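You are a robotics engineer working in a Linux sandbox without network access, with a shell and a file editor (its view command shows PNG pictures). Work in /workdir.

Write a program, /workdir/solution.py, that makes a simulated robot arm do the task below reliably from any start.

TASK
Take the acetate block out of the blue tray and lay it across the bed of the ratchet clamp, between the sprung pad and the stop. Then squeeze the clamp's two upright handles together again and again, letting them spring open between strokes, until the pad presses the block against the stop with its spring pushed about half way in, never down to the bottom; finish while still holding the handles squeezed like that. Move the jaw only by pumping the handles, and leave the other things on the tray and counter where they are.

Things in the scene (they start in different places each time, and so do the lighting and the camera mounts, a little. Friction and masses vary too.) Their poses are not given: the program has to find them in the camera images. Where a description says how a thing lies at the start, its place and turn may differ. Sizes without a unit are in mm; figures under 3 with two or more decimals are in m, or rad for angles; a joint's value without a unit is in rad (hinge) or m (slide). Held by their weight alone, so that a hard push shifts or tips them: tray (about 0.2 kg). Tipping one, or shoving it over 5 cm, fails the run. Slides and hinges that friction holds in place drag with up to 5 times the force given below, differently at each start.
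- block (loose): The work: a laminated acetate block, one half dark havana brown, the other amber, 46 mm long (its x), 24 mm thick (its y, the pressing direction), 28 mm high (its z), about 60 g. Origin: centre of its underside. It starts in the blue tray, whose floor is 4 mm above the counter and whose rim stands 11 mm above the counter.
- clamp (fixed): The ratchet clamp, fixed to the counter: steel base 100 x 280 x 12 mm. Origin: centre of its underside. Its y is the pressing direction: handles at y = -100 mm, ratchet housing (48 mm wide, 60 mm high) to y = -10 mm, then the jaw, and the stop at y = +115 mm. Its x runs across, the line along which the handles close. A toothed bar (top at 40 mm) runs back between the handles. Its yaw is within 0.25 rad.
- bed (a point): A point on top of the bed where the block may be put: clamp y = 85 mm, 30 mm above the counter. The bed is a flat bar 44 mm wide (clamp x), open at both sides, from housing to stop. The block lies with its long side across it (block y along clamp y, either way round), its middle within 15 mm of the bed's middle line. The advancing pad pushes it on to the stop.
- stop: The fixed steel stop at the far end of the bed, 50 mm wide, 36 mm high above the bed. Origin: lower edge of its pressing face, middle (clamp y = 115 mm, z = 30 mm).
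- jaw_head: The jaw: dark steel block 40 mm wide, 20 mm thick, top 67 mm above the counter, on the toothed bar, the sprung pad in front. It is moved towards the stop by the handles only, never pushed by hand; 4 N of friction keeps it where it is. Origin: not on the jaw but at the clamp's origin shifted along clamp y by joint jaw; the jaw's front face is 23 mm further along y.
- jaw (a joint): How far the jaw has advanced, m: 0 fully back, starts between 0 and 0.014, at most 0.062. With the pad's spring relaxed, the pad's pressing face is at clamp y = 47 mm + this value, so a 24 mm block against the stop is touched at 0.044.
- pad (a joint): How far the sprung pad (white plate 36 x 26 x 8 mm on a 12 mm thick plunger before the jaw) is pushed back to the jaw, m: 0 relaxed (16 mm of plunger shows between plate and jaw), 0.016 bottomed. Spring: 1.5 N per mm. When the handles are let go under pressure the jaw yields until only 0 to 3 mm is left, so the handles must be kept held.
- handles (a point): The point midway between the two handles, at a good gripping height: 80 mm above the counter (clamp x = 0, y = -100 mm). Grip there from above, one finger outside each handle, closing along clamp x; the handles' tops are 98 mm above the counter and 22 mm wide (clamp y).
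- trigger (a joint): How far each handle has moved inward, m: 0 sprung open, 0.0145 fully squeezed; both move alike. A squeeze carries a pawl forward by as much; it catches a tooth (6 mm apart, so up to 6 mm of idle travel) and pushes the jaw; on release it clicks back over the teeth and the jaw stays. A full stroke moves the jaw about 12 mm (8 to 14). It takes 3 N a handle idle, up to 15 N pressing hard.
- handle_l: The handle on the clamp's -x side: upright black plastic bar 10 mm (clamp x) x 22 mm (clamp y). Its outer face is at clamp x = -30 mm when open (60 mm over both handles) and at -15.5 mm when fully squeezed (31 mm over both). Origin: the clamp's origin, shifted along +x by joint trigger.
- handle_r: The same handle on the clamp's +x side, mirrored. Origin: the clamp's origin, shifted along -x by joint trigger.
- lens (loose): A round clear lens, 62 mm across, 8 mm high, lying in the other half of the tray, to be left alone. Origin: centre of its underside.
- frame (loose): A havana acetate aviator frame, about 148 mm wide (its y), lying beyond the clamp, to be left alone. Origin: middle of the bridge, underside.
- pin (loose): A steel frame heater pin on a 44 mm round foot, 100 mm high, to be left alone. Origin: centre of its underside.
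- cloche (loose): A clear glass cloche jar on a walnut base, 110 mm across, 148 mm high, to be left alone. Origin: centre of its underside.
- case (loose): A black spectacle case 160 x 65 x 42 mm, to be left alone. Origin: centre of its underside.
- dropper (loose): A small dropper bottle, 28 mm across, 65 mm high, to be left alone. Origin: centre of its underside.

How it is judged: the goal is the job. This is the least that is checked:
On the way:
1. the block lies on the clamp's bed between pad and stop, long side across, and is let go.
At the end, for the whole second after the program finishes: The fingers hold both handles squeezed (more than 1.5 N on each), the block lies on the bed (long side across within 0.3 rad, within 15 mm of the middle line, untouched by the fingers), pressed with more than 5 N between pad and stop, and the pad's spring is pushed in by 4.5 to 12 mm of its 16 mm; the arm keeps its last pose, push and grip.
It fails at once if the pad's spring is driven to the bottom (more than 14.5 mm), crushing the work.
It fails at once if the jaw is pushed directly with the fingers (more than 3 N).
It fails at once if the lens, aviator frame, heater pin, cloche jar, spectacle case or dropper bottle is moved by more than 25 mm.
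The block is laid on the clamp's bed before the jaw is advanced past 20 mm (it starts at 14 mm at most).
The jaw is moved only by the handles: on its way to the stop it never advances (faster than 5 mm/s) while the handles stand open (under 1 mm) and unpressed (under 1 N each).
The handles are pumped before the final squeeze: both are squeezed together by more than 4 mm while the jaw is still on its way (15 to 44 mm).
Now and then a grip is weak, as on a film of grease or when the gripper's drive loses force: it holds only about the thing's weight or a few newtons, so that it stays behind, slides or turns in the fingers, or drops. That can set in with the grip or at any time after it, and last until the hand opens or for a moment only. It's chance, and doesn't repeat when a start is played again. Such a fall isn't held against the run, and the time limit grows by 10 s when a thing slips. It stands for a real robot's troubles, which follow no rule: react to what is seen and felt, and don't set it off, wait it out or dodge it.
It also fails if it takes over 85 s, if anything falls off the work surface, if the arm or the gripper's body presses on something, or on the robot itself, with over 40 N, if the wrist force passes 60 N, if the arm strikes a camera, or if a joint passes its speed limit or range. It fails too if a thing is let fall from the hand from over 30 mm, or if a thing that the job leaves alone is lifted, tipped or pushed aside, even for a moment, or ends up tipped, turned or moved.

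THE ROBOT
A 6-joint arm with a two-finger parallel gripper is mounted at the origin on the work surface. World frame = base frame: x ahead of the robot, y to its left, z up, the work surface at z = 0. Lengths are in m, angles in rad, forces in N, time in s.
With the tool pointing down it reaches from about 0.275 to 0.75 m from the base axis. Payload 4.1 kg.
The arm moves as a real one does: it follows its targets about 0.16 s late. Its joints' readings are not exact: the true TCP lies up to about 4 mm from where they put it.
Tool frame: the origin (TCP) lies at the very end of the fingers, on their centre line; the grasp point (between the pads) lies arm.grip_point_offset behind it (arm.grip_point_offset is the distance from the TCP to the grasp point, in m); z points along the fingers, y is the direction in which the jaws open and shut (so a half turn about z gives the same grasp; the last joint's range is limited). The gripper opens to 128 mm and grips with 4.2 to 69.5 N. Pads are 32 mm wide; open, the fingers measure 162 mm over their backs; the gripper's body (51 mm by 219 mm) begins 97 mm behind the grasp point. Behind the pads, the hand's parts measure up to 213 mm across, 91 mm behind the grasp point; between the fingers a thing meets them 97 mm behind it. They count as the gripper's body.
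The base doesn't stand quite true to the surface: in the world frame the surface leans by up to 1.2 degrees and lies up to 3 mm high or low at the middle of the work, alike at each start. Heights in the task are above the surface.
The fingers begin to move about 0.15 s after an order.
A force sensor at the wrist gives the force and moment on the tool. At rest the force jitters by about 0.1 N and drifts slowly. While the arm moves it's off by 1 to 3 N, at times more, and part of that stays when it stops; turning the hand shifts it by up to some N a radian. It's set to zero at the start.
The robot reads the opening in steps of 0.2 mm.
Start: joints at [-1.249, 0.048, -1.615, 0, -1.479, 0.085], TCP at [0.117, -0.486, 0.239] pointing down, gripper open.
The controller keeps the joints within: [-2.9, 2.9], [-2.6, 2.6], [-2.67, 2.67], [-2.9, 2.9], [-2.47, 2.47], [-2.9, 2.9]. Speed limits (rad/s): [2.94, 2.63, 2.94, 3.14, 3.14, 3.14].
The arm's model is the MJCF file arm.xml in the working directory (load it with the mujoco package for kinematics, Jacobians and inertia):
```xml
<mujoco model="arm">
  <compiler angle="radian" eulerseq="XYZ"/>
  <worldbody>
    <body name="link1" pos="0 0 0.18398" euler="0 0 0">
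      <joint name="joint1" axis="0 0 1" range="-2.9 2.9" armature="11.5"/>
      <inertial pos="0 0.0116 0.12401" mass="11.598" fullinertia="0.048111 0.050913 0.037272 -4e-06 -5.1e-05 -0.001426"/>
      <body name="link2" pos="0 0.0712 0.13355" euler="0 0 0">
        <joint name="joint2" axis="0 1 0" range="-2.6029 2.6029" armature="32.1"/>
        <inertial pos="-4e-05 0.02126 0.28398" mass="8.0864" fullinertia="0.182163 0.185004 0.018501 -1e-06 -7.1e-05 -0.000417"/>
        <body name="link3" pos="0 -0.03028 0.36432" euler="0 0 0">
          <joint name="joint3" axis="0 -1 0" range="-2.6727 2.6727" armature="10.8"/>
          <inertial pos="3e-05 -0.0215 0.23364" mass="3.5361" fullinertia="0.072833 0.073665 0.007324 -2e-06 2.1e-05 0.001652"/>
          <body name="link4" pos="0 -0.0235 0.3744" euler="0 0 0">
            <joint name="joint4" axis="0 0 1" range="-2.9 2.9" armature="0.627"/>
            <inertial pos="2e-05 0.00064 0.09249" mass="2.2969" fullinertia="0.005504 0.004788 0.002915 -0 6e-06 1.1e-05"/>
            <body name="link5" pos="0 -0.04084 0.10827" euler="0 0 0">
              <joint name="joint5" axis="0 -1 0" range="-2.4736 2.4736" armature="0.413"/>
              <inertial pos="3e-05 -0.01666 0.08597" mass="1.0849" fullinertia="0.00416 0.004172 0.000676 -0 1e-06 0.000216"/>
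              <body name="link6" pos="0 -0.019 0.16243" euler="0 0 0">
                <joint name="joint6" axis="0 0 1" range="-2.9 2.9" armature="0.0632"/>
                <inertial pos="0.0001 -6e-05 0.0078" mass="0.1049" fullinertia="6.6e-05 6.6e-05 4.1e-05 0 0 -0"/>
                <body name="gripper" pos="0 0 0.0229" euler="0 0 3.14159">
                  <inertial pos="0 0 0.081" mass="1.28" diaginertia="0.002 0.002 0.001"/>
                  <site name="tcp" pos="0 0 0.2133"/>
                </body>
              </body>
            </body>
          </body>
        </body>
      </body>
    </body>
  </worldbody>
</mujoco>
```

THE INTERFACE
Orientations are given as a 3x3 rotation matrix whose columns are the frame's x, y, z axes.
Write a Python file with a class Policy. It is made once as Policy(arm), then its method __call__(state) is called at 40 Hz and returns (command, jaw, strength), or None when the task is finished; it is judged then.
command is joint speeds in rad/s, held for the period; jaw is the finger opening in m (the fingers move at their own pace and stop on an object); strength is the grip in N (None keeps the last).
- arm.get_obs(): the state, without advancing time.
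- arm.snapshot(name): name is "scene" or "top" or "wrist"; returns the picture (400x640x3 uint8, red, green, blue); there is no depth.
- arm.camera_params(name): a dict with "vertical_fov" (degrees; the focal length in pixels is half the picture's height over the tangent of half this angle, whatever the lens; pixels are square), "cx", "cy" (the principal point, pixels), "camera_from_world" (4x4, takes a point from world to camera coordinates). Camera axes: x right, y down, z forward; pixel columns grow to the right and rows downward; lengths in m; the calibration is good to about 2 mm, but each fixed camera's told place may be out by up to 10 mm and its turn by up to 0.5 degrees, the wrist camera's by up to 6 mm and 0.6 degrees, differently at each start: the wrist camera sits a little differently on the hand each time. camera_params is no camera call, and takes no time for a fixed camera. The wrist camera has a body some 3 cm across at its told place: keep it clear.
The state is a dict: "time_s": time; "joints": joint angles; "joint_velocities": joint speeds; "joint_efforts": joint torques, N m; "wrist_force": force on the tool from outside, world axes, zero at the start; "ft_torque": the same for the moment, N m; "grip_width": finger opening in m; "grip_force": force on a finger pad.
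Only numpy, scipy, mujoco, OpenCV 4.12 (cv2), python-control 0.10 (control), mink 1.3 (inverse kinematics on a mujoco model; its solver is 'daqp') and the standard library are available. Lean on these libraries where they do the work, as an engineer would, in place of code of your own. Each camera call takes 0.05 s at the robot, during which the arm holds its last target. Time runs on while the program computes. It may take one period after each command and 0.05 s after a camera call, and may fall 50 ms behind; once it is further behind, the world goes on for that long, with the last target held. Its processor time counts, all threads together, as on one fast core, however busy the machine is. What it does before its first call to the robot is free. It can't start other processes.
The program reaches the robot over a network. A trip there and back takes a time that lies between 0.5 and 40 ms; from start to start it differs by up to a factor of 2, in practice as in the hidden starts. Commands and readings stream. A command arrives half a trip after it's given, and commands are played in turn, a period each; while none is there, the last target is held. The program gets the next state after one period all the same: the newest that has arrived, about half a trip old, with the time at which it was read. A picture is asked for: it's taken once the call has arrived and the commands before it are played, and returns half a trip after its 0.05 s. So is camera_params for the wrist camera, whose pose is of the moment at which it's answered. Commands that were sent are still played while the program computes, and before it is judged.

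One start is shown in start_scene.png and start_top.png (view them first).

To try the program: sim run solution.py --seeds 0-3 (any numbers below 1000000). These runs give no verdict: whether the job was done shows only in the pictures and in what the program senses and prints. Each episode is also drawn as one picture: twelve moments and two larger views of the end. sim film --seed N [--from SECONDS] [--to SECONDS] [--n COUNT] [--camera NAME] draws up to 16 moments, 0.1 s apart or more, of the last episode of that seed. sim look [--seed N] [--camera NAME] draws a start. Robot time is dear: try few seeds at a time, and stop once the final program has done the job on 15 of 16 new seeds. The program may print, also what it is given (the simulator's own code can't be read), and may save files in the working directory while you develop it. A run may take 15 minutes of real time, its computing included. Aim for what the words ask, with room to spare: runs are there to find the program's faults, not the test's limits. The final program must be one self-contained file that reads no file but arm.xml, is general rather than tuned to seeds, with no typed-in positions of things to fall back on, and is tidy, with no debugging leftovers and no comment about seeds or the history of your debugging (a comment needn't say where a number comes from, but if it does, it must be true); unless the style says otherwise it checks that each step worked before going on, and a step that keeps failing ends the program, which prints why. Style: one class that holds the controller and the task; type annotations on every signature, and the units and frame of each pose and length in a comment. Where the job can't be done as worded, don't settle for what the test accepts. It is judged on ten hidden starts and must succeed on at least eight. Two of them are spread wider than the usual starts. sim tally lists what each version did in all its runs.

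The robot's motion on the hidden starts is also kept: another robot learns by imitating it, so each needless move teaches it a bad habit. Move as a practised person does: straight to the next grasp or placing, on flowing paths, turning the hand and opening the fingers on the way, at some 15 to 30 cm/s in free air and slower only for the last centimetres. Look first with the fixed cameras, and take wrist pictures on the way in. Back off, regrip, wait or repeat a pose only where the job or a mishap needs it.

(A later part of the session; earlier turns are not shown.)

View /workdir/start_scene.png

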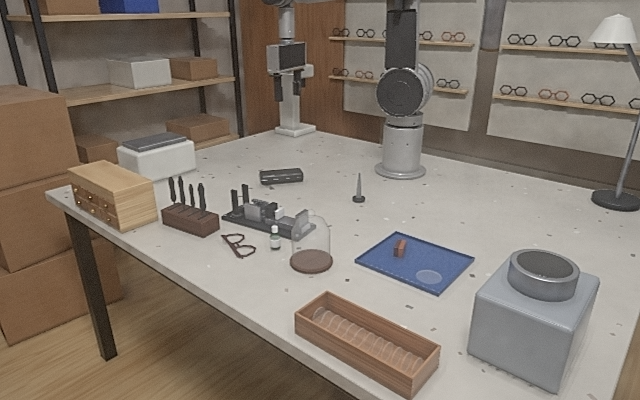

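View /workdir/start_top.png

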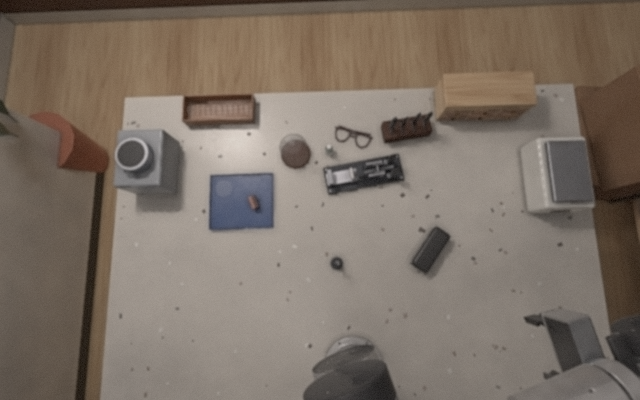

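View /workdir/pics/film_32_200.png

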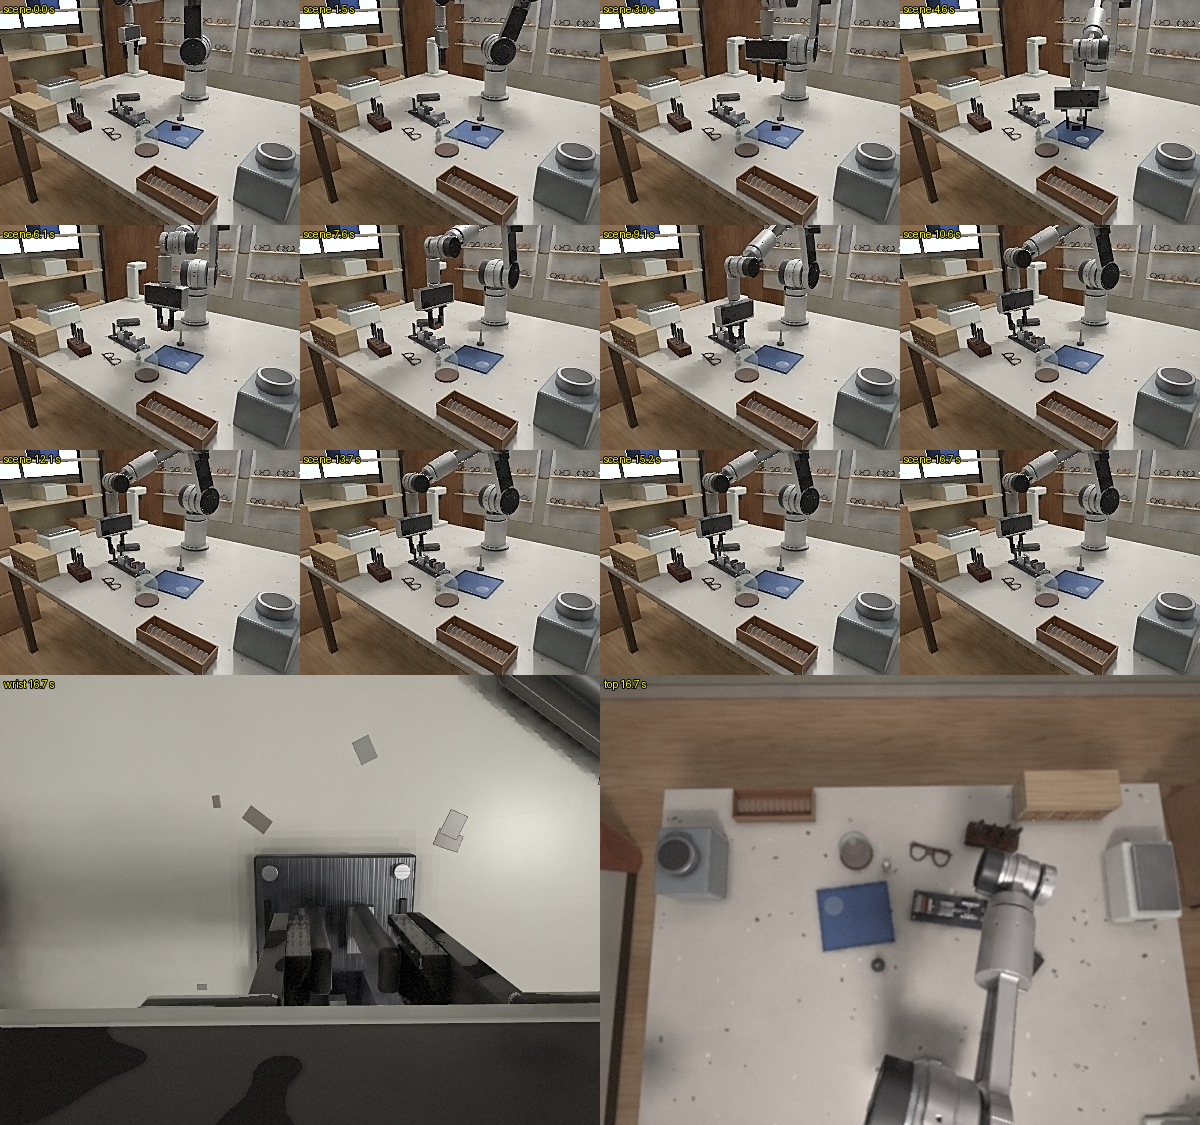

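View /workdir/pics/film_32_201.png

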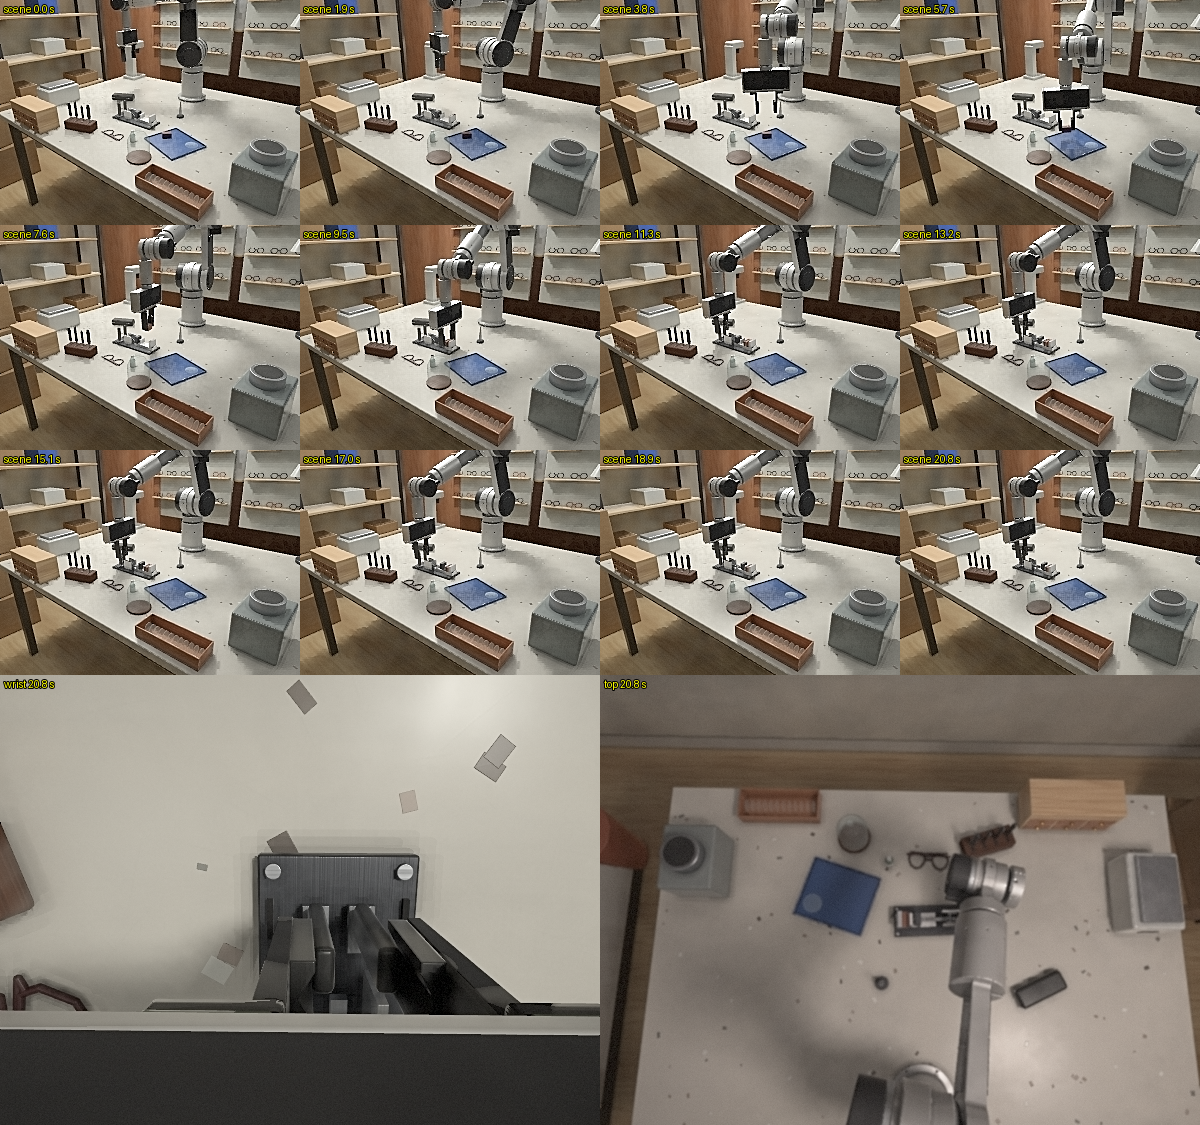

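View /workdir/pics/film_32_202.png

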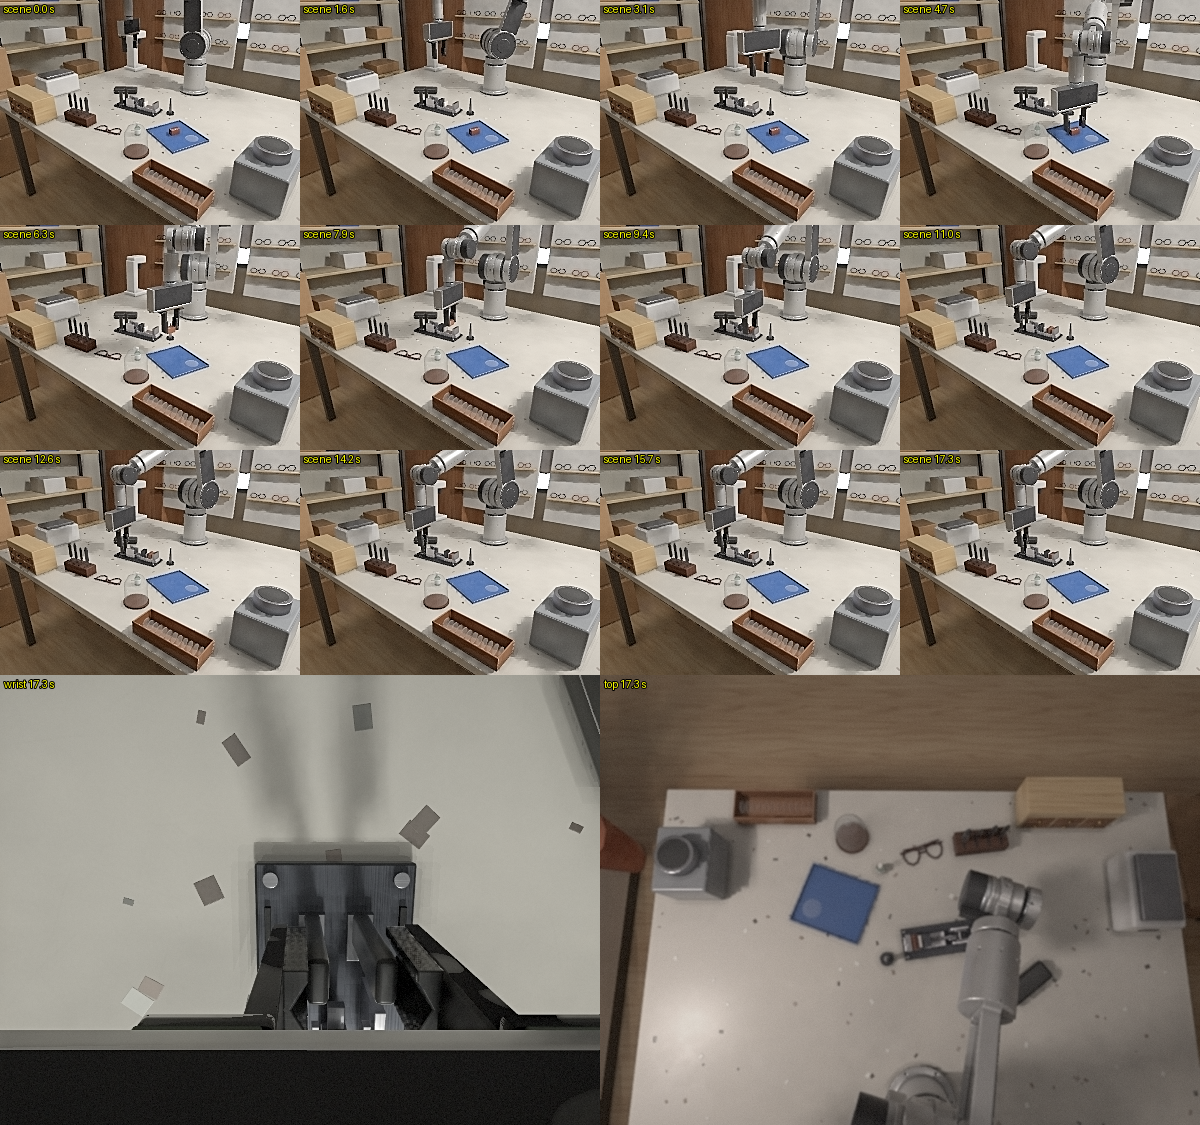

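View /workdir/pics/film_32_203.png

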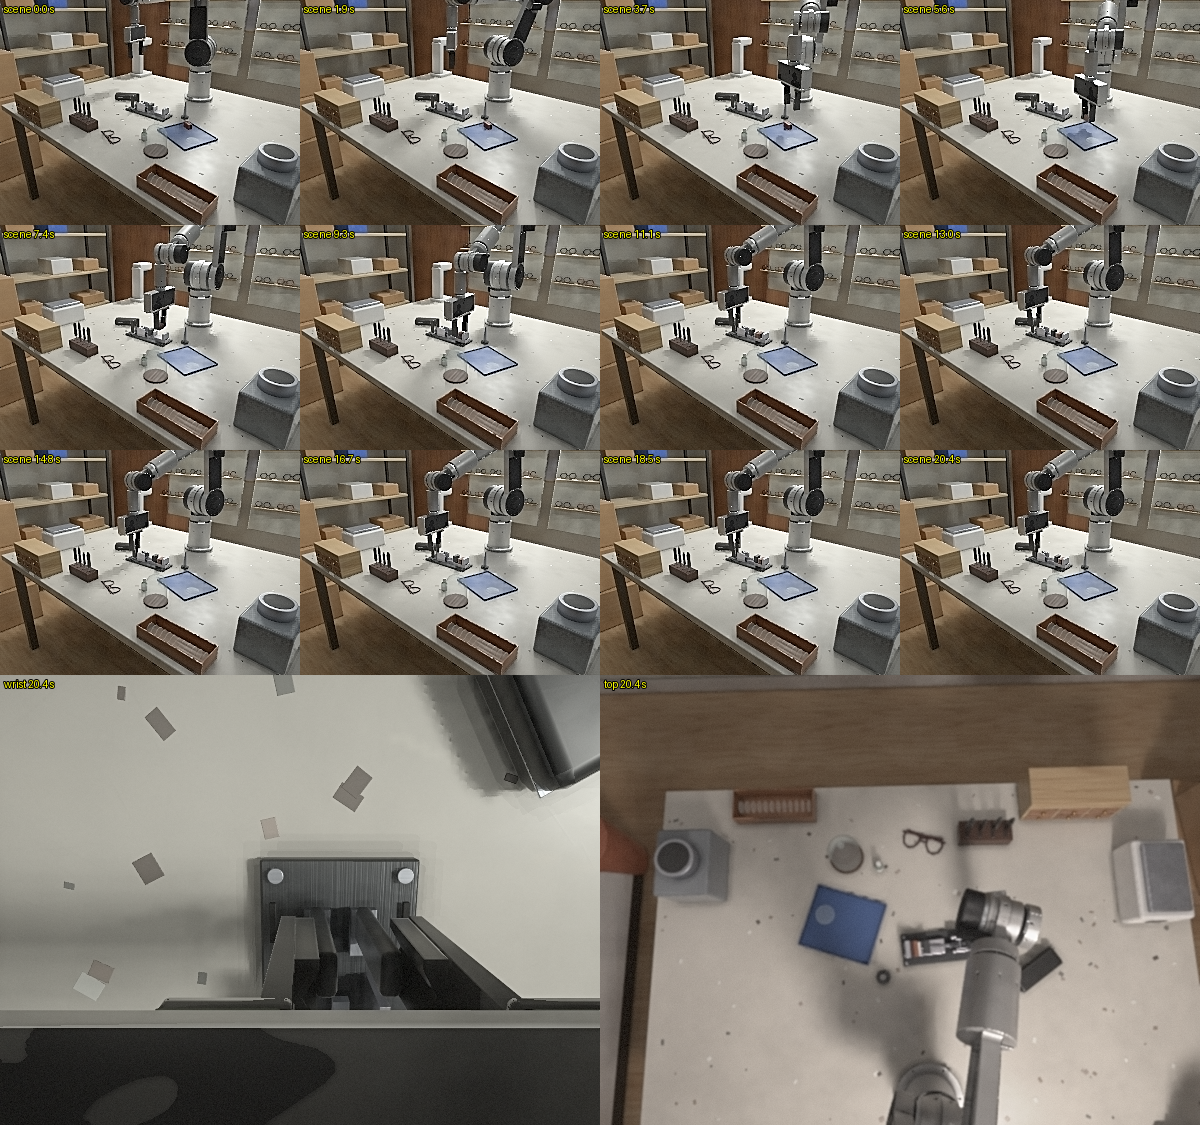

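```bash
cd /workdir && sim run solution.py --seeds 204-209
```

```text
seed 204: ran (21.0 s, 0.05 s of it while the program computed)
  peaks (forces smoothed over 0.04 s; joint_speed as a share of its limit): {'wrist_N': 24.18, 'joint_speed': 0.27}
  printed:
    Done after 7 strokes: holding 15.6 N, pad's spring about 7.7 mm in.
seed 205: ran (18.21 s)
  peaks (forces smoothed over 0.04 s; joint_speed as a share of its limit): {'wrist_N': 19.8, 'joint_speed': 0.27}
  printed:
    Done after 5 strokes: holding 13.2 N, pad's spring about 7.6 mm in.
seed 206: ran (22.17 s)
  peaks (forces smoothed over 0.04 s; joint_speed as a share of its limit): {'wrist_N': 16.29, 'joint_speed': 0.27}
  printed:
    Done after 8 strokes: holding 15.8 N, pad's spring about 7.6 mm in.
seed 207: ran (19.8 s)
  peaks (forces smoothed over 0.04 s; joint_speed as a share of its limit): {'wrist_N': 17.63, 'joint_speed': 0.27}
  printed:
    Done after 6 strokes: holding 15.6 N, pad's spring about 7.7 mm in.
seed 208: ran (22.56 s)
  peaks (forces smoothed over 0.04 s; joint_speed as a share of its limit): {'wrist_N': 20.13, 'joint_speed': 0.28}
  printed:
    Done after 8 strokes: holding 15.7 N, pad's spring about 7.7 mm in.
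seed 209: ran (21.97 s, 0.06 s of it while the program computed)
  peaks (forces smoothed over 0.04 s; joint_speed as a share of its limit): {'wrist_N': 23.7, 'joint_speed': 0.27}
  printed:
    Done after 8 strokes: holding 15.6 N, pad's spring about 7.7 mm in.
seed 204 drawn, picture: /workdir/pics/film_38_204.png
seed 205 drawn, picture: /workdir/pics/film_38_205.png
seed 206 drawn, picture: /workdir/pics/film_38_206.png
seed 207 drawn, picture: /workdir/pics/film_38_207.png
seed 208 drawn, picture: /workdir/pics/film_38_208.png
seed 209 drawn, picture: /workdir/pics/film_38_209.png
6 run
```

```bash
cd /workdir && sim run solution.py --seeds 210-215; for s in $(seq 200 215); do sim film --seed $s --camera top --n 2; done; ls -t pics | head -24
```

```text
seed 210: ran (20.84 s, 0.06 s of it while the program computed)
  peaks (forces smoothed over 0.04 s; joint_speed as a share of its limit): {'wrist_N': 15.72, 'joint_speed': 0.27}
  printed:
    Done after 7 strokes: holding 15.6 N, pad's spring about 7.7 mm in.
seed 211: ran (19.47 s, 0.06 s of it while the program computed)
  peaks (forces smoothed over 0.04 s; joint_speed as a share of its limit): {'wrist_N': 15.48, 'joint_speed': 0.27}
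  printed:
    Done after 6 strokes: holding 15.6 N, pad's spring about 7.7 mm in.
seed 212: ran (18.07 s)
  peaks (forces smoothed over 0.04 s; joint_speed as a share of its limit): {'wrist_N': 10.02, 'joint_speed': 0.26}
  printed:
    Done after 5 strokes: holding 12.6 N, pad's spring about 7.6 mm in.
seed 213: ran (21.32 s)
  peaks (forces smoothed over 0.04 s; joint_speed as a share of its limit): {'wrist_N': 18.71, 'joint_speed': 0.27}
  printed:
    Done after 8 strokes: holding 15.6 N, pad's spring about 7.7 mm in.
seed 214: ran (20.4 s)
  peaks (forces smoothed over 0.04 s; joint_speed as a share of its limit): {'wrist_N': 10.82, 'joint_speed': 0.3}
  printed:
    Done after 7 strokes: holding 15.7 N, pad's spring about 7.6 mm in.
seed 215: ran (20.82 s)
  peaks (forces smoothed over 0.04 s; joint_speed as a share of its limit): {'wrist_N': 14.85, 'joint_speed': 0.26}
  printed:
    Done after 7 strokes: holding 15.6 N, pad's spring about 7.7 mm in.
seed 210 drawn, picture: /workdir/pics/film_44_210.png
seed 211 drawn, picture: /workdir/pics/film_44_211.png
seed 212 drawn, picture: /workdir/pics/film_44_212.png
seed 213 drawn, picture: /workdir/pics/film_44_213.png
seed 214 drawn, picture: /workdir/pics/film_44_214.png
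seed 215 drawn, picture: /workdir/pics/film_44_215.png
6 run
picture: /workdir/pics/part_6_200.png
picture: /workdir/pics/part_7_201.png
picture: /workdir/pics/part_8_202.png
picture: /workdir/pics/part_9_203.png
picture: /workdir/pics/part_10_204.png
picture: /workdir/pics/part_11_205.png
picture: /workdir/pics/part_12_206.png
picture: /workdir/pics/part_13_207.png
picture: /workdir/pics/part_14_208.png
picture: /workdir/pics/part_15_209.png
picture: /workdir/pics/part_16_210.png
picture: /workdir/pics/part_17_211.png
picture: /workdir/pics/part_18_212.png
picture: /workdir/pics/part_19_213.png
picture: /workdir/pics/part_20_214.png
picture: /workdir/pics/part_21_215.png
part_21_215.png
part_20_214.png
part_19_213.png
part_18_212.png
part_17_211.png
part_16_210.png
part_15_209.png
part_14_208.png
part_13_207.png
part_12_206.png
part_11_205.png
part_10_204.png
part_9_203.png
part_8_202.png
part_7_201.png
part_6_200.png
film_44_215.png
film_44_214.png
film_44_213.png
film_44_212.png
film_44_211.png
film_44_210.png
film_38_209.png
film_38_208.png
```

View /workdir/pics/part_10_204.png

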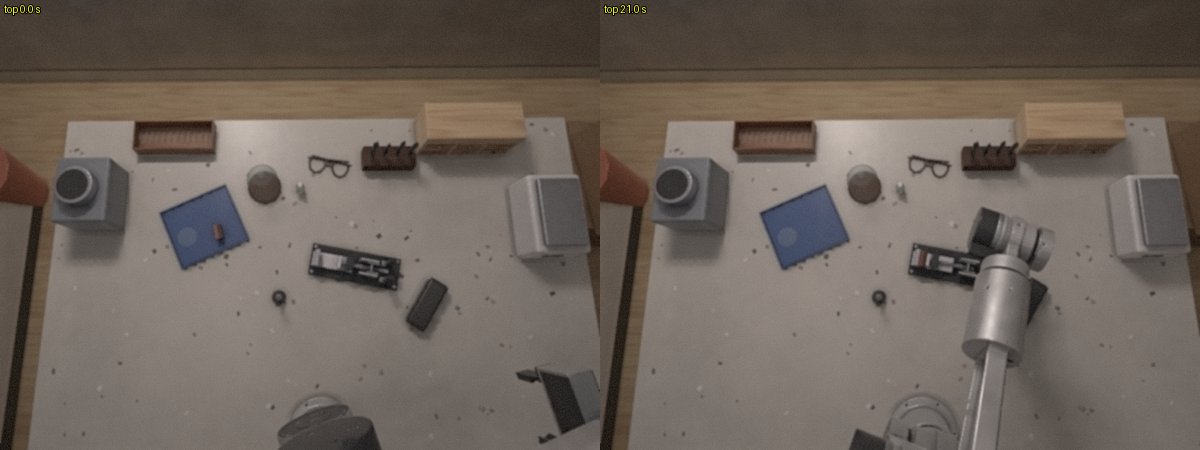

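```bash
cd /workdir && cat > dev/fin.py <<'EOF'
import cv2,glob,numpy as np
D=[];Z=[]
for s in range(200,216):
    im=cv2.imread(glob.glob(f'pics/part_*_{s}.png')[0]); a,b=im[:,:600],im[:,600:]
    f=lambda x:cv2.GaussianBlur(x.astype(np.float32),(0,0),0.8)-cv2.GaussianBlur(x.astype(np.float32),(0,0),5)
    d=np.clip(128+4*(f(b)-f(a)),0,255).astype(np.uint8)[120:350,140:490].copy()
    cv2.putText(d,str(s),(3,14),0,0.5,(0,255,255)); D.append(d)
    r=cv2.GaussianBlur((b[...,2].astype(np.float32)-b[...,0])-(a[...,2].astype(np.float32)-a[...,0]),(0,0),2)
    r[:205]=0;r[320:]=0;r[:,:285]=0;r[:,360:]=0
    y,x=np.unravel_index(r.argmax(),r.shape)
    z=cv2.resize(b[y-22:y+23,x-20:x+50],None,fx=5,fy=5,interpolation=cv2.INTER_CUBIC); z=cv2.convertScaleAbs(z,alpha=1.3)
    cv2.putText(z,str(s),(3,14),0,0.5,(0,255,255)); Z.append(z)
g=lambda L:np.vstack([np.hstack(L[i:i+4]) for i in range(0,16,4)])
cv2.imwrite('m1.png',g(D));cv2.imwrite('m2.png',g(Z))
EOF
python dev/fin.py; sim tally | tail -30
```

View /workdir/m1.png

View /workdir/m2.png

```text
versions 1-5: 10 runs
version 6, dev/run.py: 6 runs, on seeds 12,15-16,32,71,101; peak wrist force 26 N, highest fall 0 mm, largest shift of a thing to be left alone 0 mm
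version 7, dev/rund.py: 3 runs, on seeds 7-9; peak wrist force 33 N, highest fall 165 mm, largest shift of a thing to be left alone 0 mm
version 8, dev/rund.py: 1 runs, on seeds 10; peak wrist force 28 N, highest fall 0 mm, largest shift of a thing to be left alone 0 mm
version 9, dev/rund.py: 1 runs, on seeds 11; peak wrist force 21 N, highest fall 79 mm, largest shift of a thing to be left alone 0 mm
version 10, dev/rund.py: 1 runs, on seeds 13; peak wrist force 46 N, highest fall 23 mm, largest shift of a thing to be left alone 0 mm
version 11, dev/rund.py: 1 runs, on seeds 13; peak wrist force 61 N, highest fall 26 mm, largest shift of a thing to be left alone 0 mm
version 12, dev/rund.py: 1 runs, on seeds 11; peak wrist force 26 N, highest fall 15 mm, largest shift of a thing to be left alone 0 mm
version 13, dev/rund.py: 1 runs, on seeds 7; peak wrist force 53 N, highest fall 95 mm, largest shift of a thing to be left alone 0 mm
version 14, dev/rund.py: 1 runs, on seeds 13; peak wrist force 18 N, highest fall 27 mm, largest shift of a thing to be left alone 0 mm
version 15, dev/rund.py: 1 runs, on seeds 11; peak wrist force 12 N, highest fall 16 mm, largest shift of a thing to be left alone 0 mm
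version 16, dev/rund.py: 1 runs, on seeds 7; peak wrist force 21 N, highest fall 98 mm, largest shift of a thing to be left alone 0 mm
version 17, solution.py as it stands: 16 runs, on seeds 200-215; peak wrist force 24 N, highest fall 0 mm, largest shift of a thing to be left alone 0 mm
```

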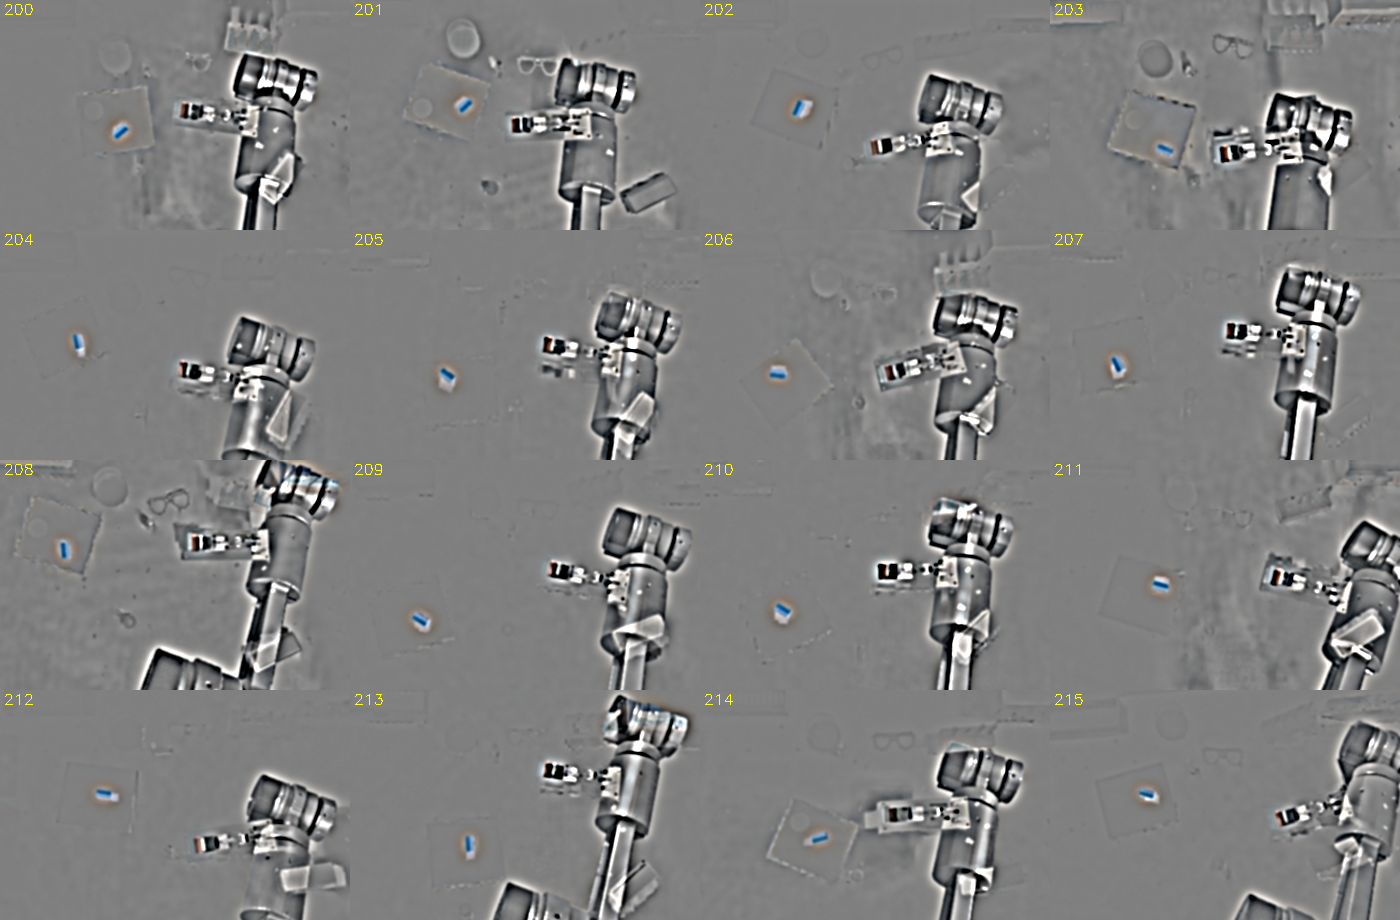

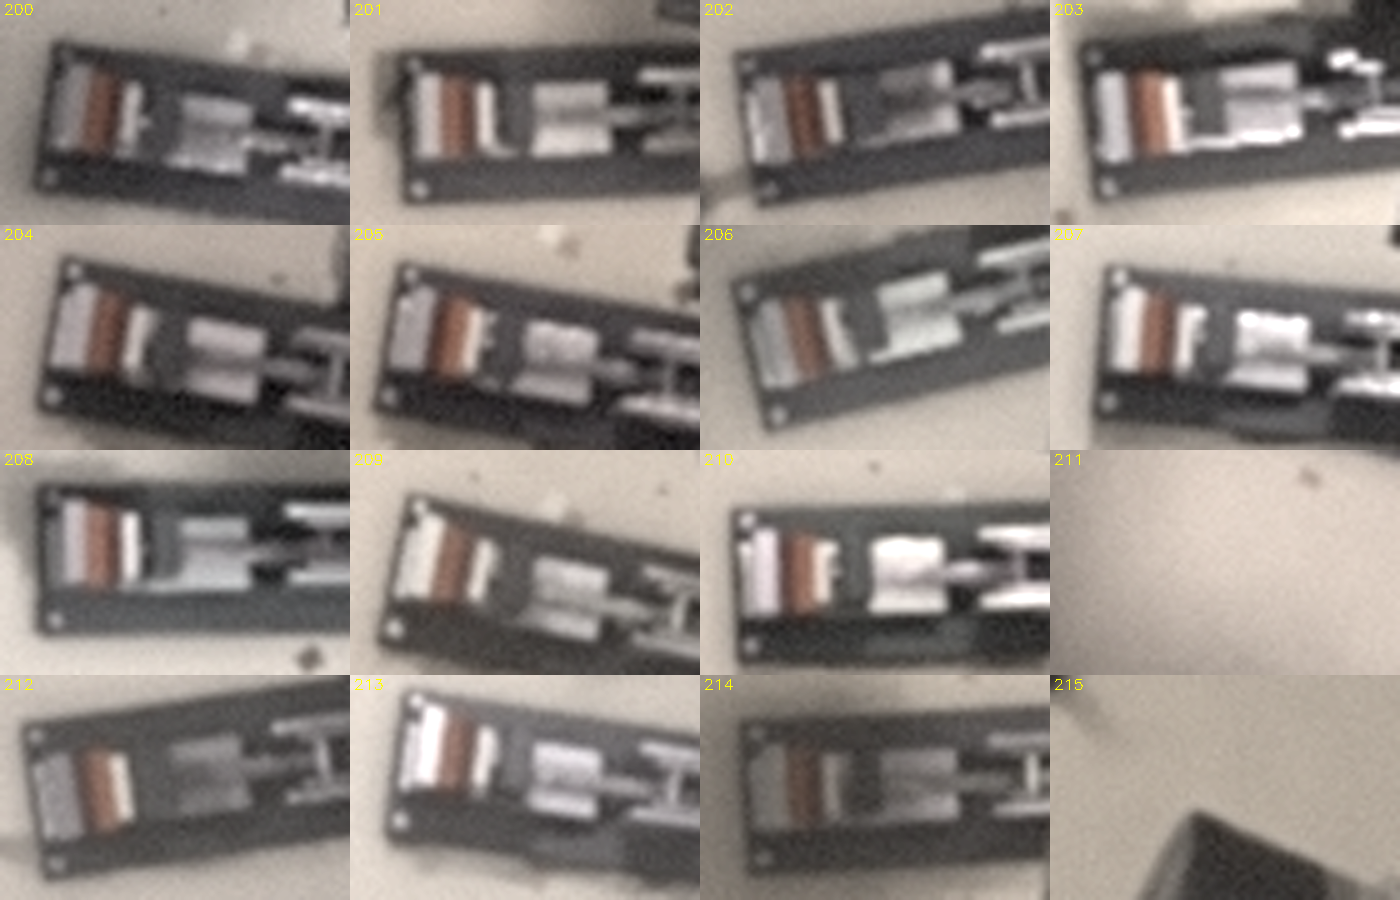

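```bash
cd /workdir && sed -i 's/r\[:,360:\]=0/r[:,(360 if s not in (211,215) else 385):]=0;r[:,:(0 if s not in (211,215) else 355)]=0;r[(450 if s not in (211,215) else 265):]=0/' dev/fin.py && python dev/fin.py && python - <<'EOF'
import ast,difflib
def code(p):
    t=ast.parse(open(p).read())
    for n in ast.walk(t):
        if isinstance(n,(ast.FunctionDef,ast.ClassDef,ast.Module)) and ast.get_docstring(n): n.body=n.body[1:]
    return ast.unparse(t).splitlines()
print('\n'.join(l for l in difflib.unified_diff(code('dev/pre_tidy.py'),code('solution.py'),n=0,lineterm='') if not l.startswith('@@')))
EOF
grep -n -i "seed\|debug\|_note\|open(" solution.py
```

View /workdir/m2.png

```text
--- 
+++ 
+GRASP_HEIGHT = 0.012
-GRASP_HEIGHT = 0.012
-        self._pose = np.r_[hand[:3, 3], np.arctan2(hand[1, 1], hand[0, 1]) % -(2 * np.pi), 0.0]
+        yaw = np.arctan2(hand[1, 1], hand[0, 1]) % -(2 * np.pi)
+        self._pose = np.r_[hand[:3, 3], yaw, 0.0]
+            print('The block is not on the bed as it should be; looking for it.')
-        seen, support = (yield from self._fit_block(block, size, self._wrist_view(), 0.03 if first else 0.008, 0.006))
+        span = 0.03 if first else 0.008
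+        seen, support = (yield from self._fit_block(block, size, self._wrist_view(), span, 0.006))
-        block, support = (yield from self._fit_block(self._clamp @ self._frame(BED), FLAT, view, 0.012, 0.002))
+        expected = self._clamp @ self._frame(BED)
+        block, support = (yield from self._fit_block(expected, FLAT, view, 0.012, 0.002))
-        touched = (yield from self._until_touch(0.001, 3.0))
+        yield from self._until_touch(0.001, 3.0)
-        take[2::2] = (block[2, 3] + size[2] / 2 + 0.003, ROLL_LEANS[0])
-        leave[2::2] = (take[2] + 0.02, ROLL_LEANS[1])
+        take[2] = block[2, 3] + size[2] / 2 + 0.003
+        leave[2] = take[2] + 0.02
+        take[4], leave[4] = ROLL_LEANS
-        drag, furthest, gently = (None, 0.0, False)
-        for _ in range(20):
+        drag, gently = (None, False)
+        furthest = 0.0
+        for stroke in range(1, 21):
+                    print(f"Done after {stroke} strokes: holding {self._state['grip_force']:.1f} N, pad's spring about {1000 * pressed:.1f} mm in.")
-        return np.stack([points, points + 0.0001 * along / np.linalg.norm(along), points + 0.0001 * np.asarray(bright)], axis=1)
+        nudges = 0.0001 * np.array([np.zeros(3), along / np.linalg.norm(along), bright])
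+        return points[:, None] + nudges
-                edges.append(self._edge(middle + offset - half, middle + offset + half, -offset / np.linalg.norm(offset), step))
+                inward = -offset / np.linalg.norm(offset)
+                edges.append(self._edge(middle + offset - half, middle + offset + half, inward, step))
-            shift, support = (yield from self._fit(view, edges, shift, np.eye(4), [0.004] * 3 + [0.006] * 3, (8, 5, 3, 2)))
+            spread = [0.004] * 3 + [0.006] * 3
+            shift, support = (yield from self._fit(view, edges, shift, np.eye(4), spread, (8, 5, 3, 2)))
-            yield from self._until(lambda: False, 0.4)
+            for _ in range(16):
+                yield
-        return (yield from self._fit(view, edges, found, found, [0.02, 0.02, 0.006, 0.008, 0.008, 0.05], (4, 2.5, 1.5)))
+        spread = [0.02, 0.02, 0.006, 0.008, 0.008, 0.05]
+        return (yield from self._fit(view, edges, found, found, spread, (4, 2.5, 1.5)))
-        count, labels = cv2.connectedComponents(cv2.morphologyEx(red.astype(np.uint8), cv2.MORPH_OPEN, np.ones((4, 4))))
+        red = cv2.morphologyEx(red.astype(np.uint8), cv2.MORPH_OPEN, np.ones((4, 4)))
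+        count, labels = cv2.connectedComponents(red)
+        guesses = ((FLAT, 0, 0.45), (ON_SIDE, 0, 0.45), (ON_END, 0, 0.75), (ON_END, np.pi / 2, 0.75))
-            for size, heading, turn in ((FLAT, 0, 0.45), (ON_SIDE, 0, 0.45), (ON_END, 0, 0.75), (ON_END, np.pi / 2, 0.75)):
+            for size, heading, turn in guesses:
```

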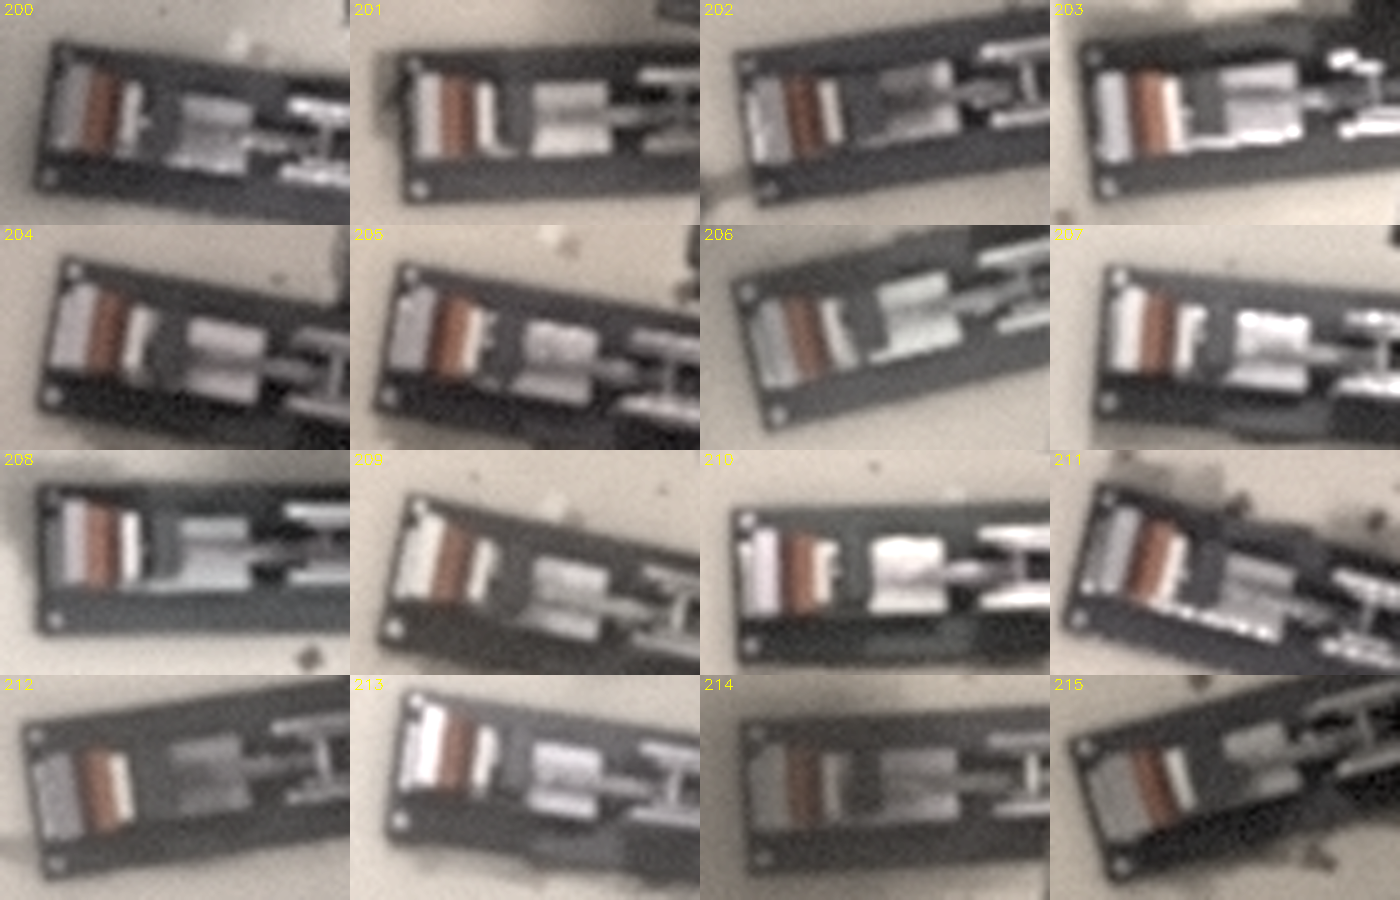

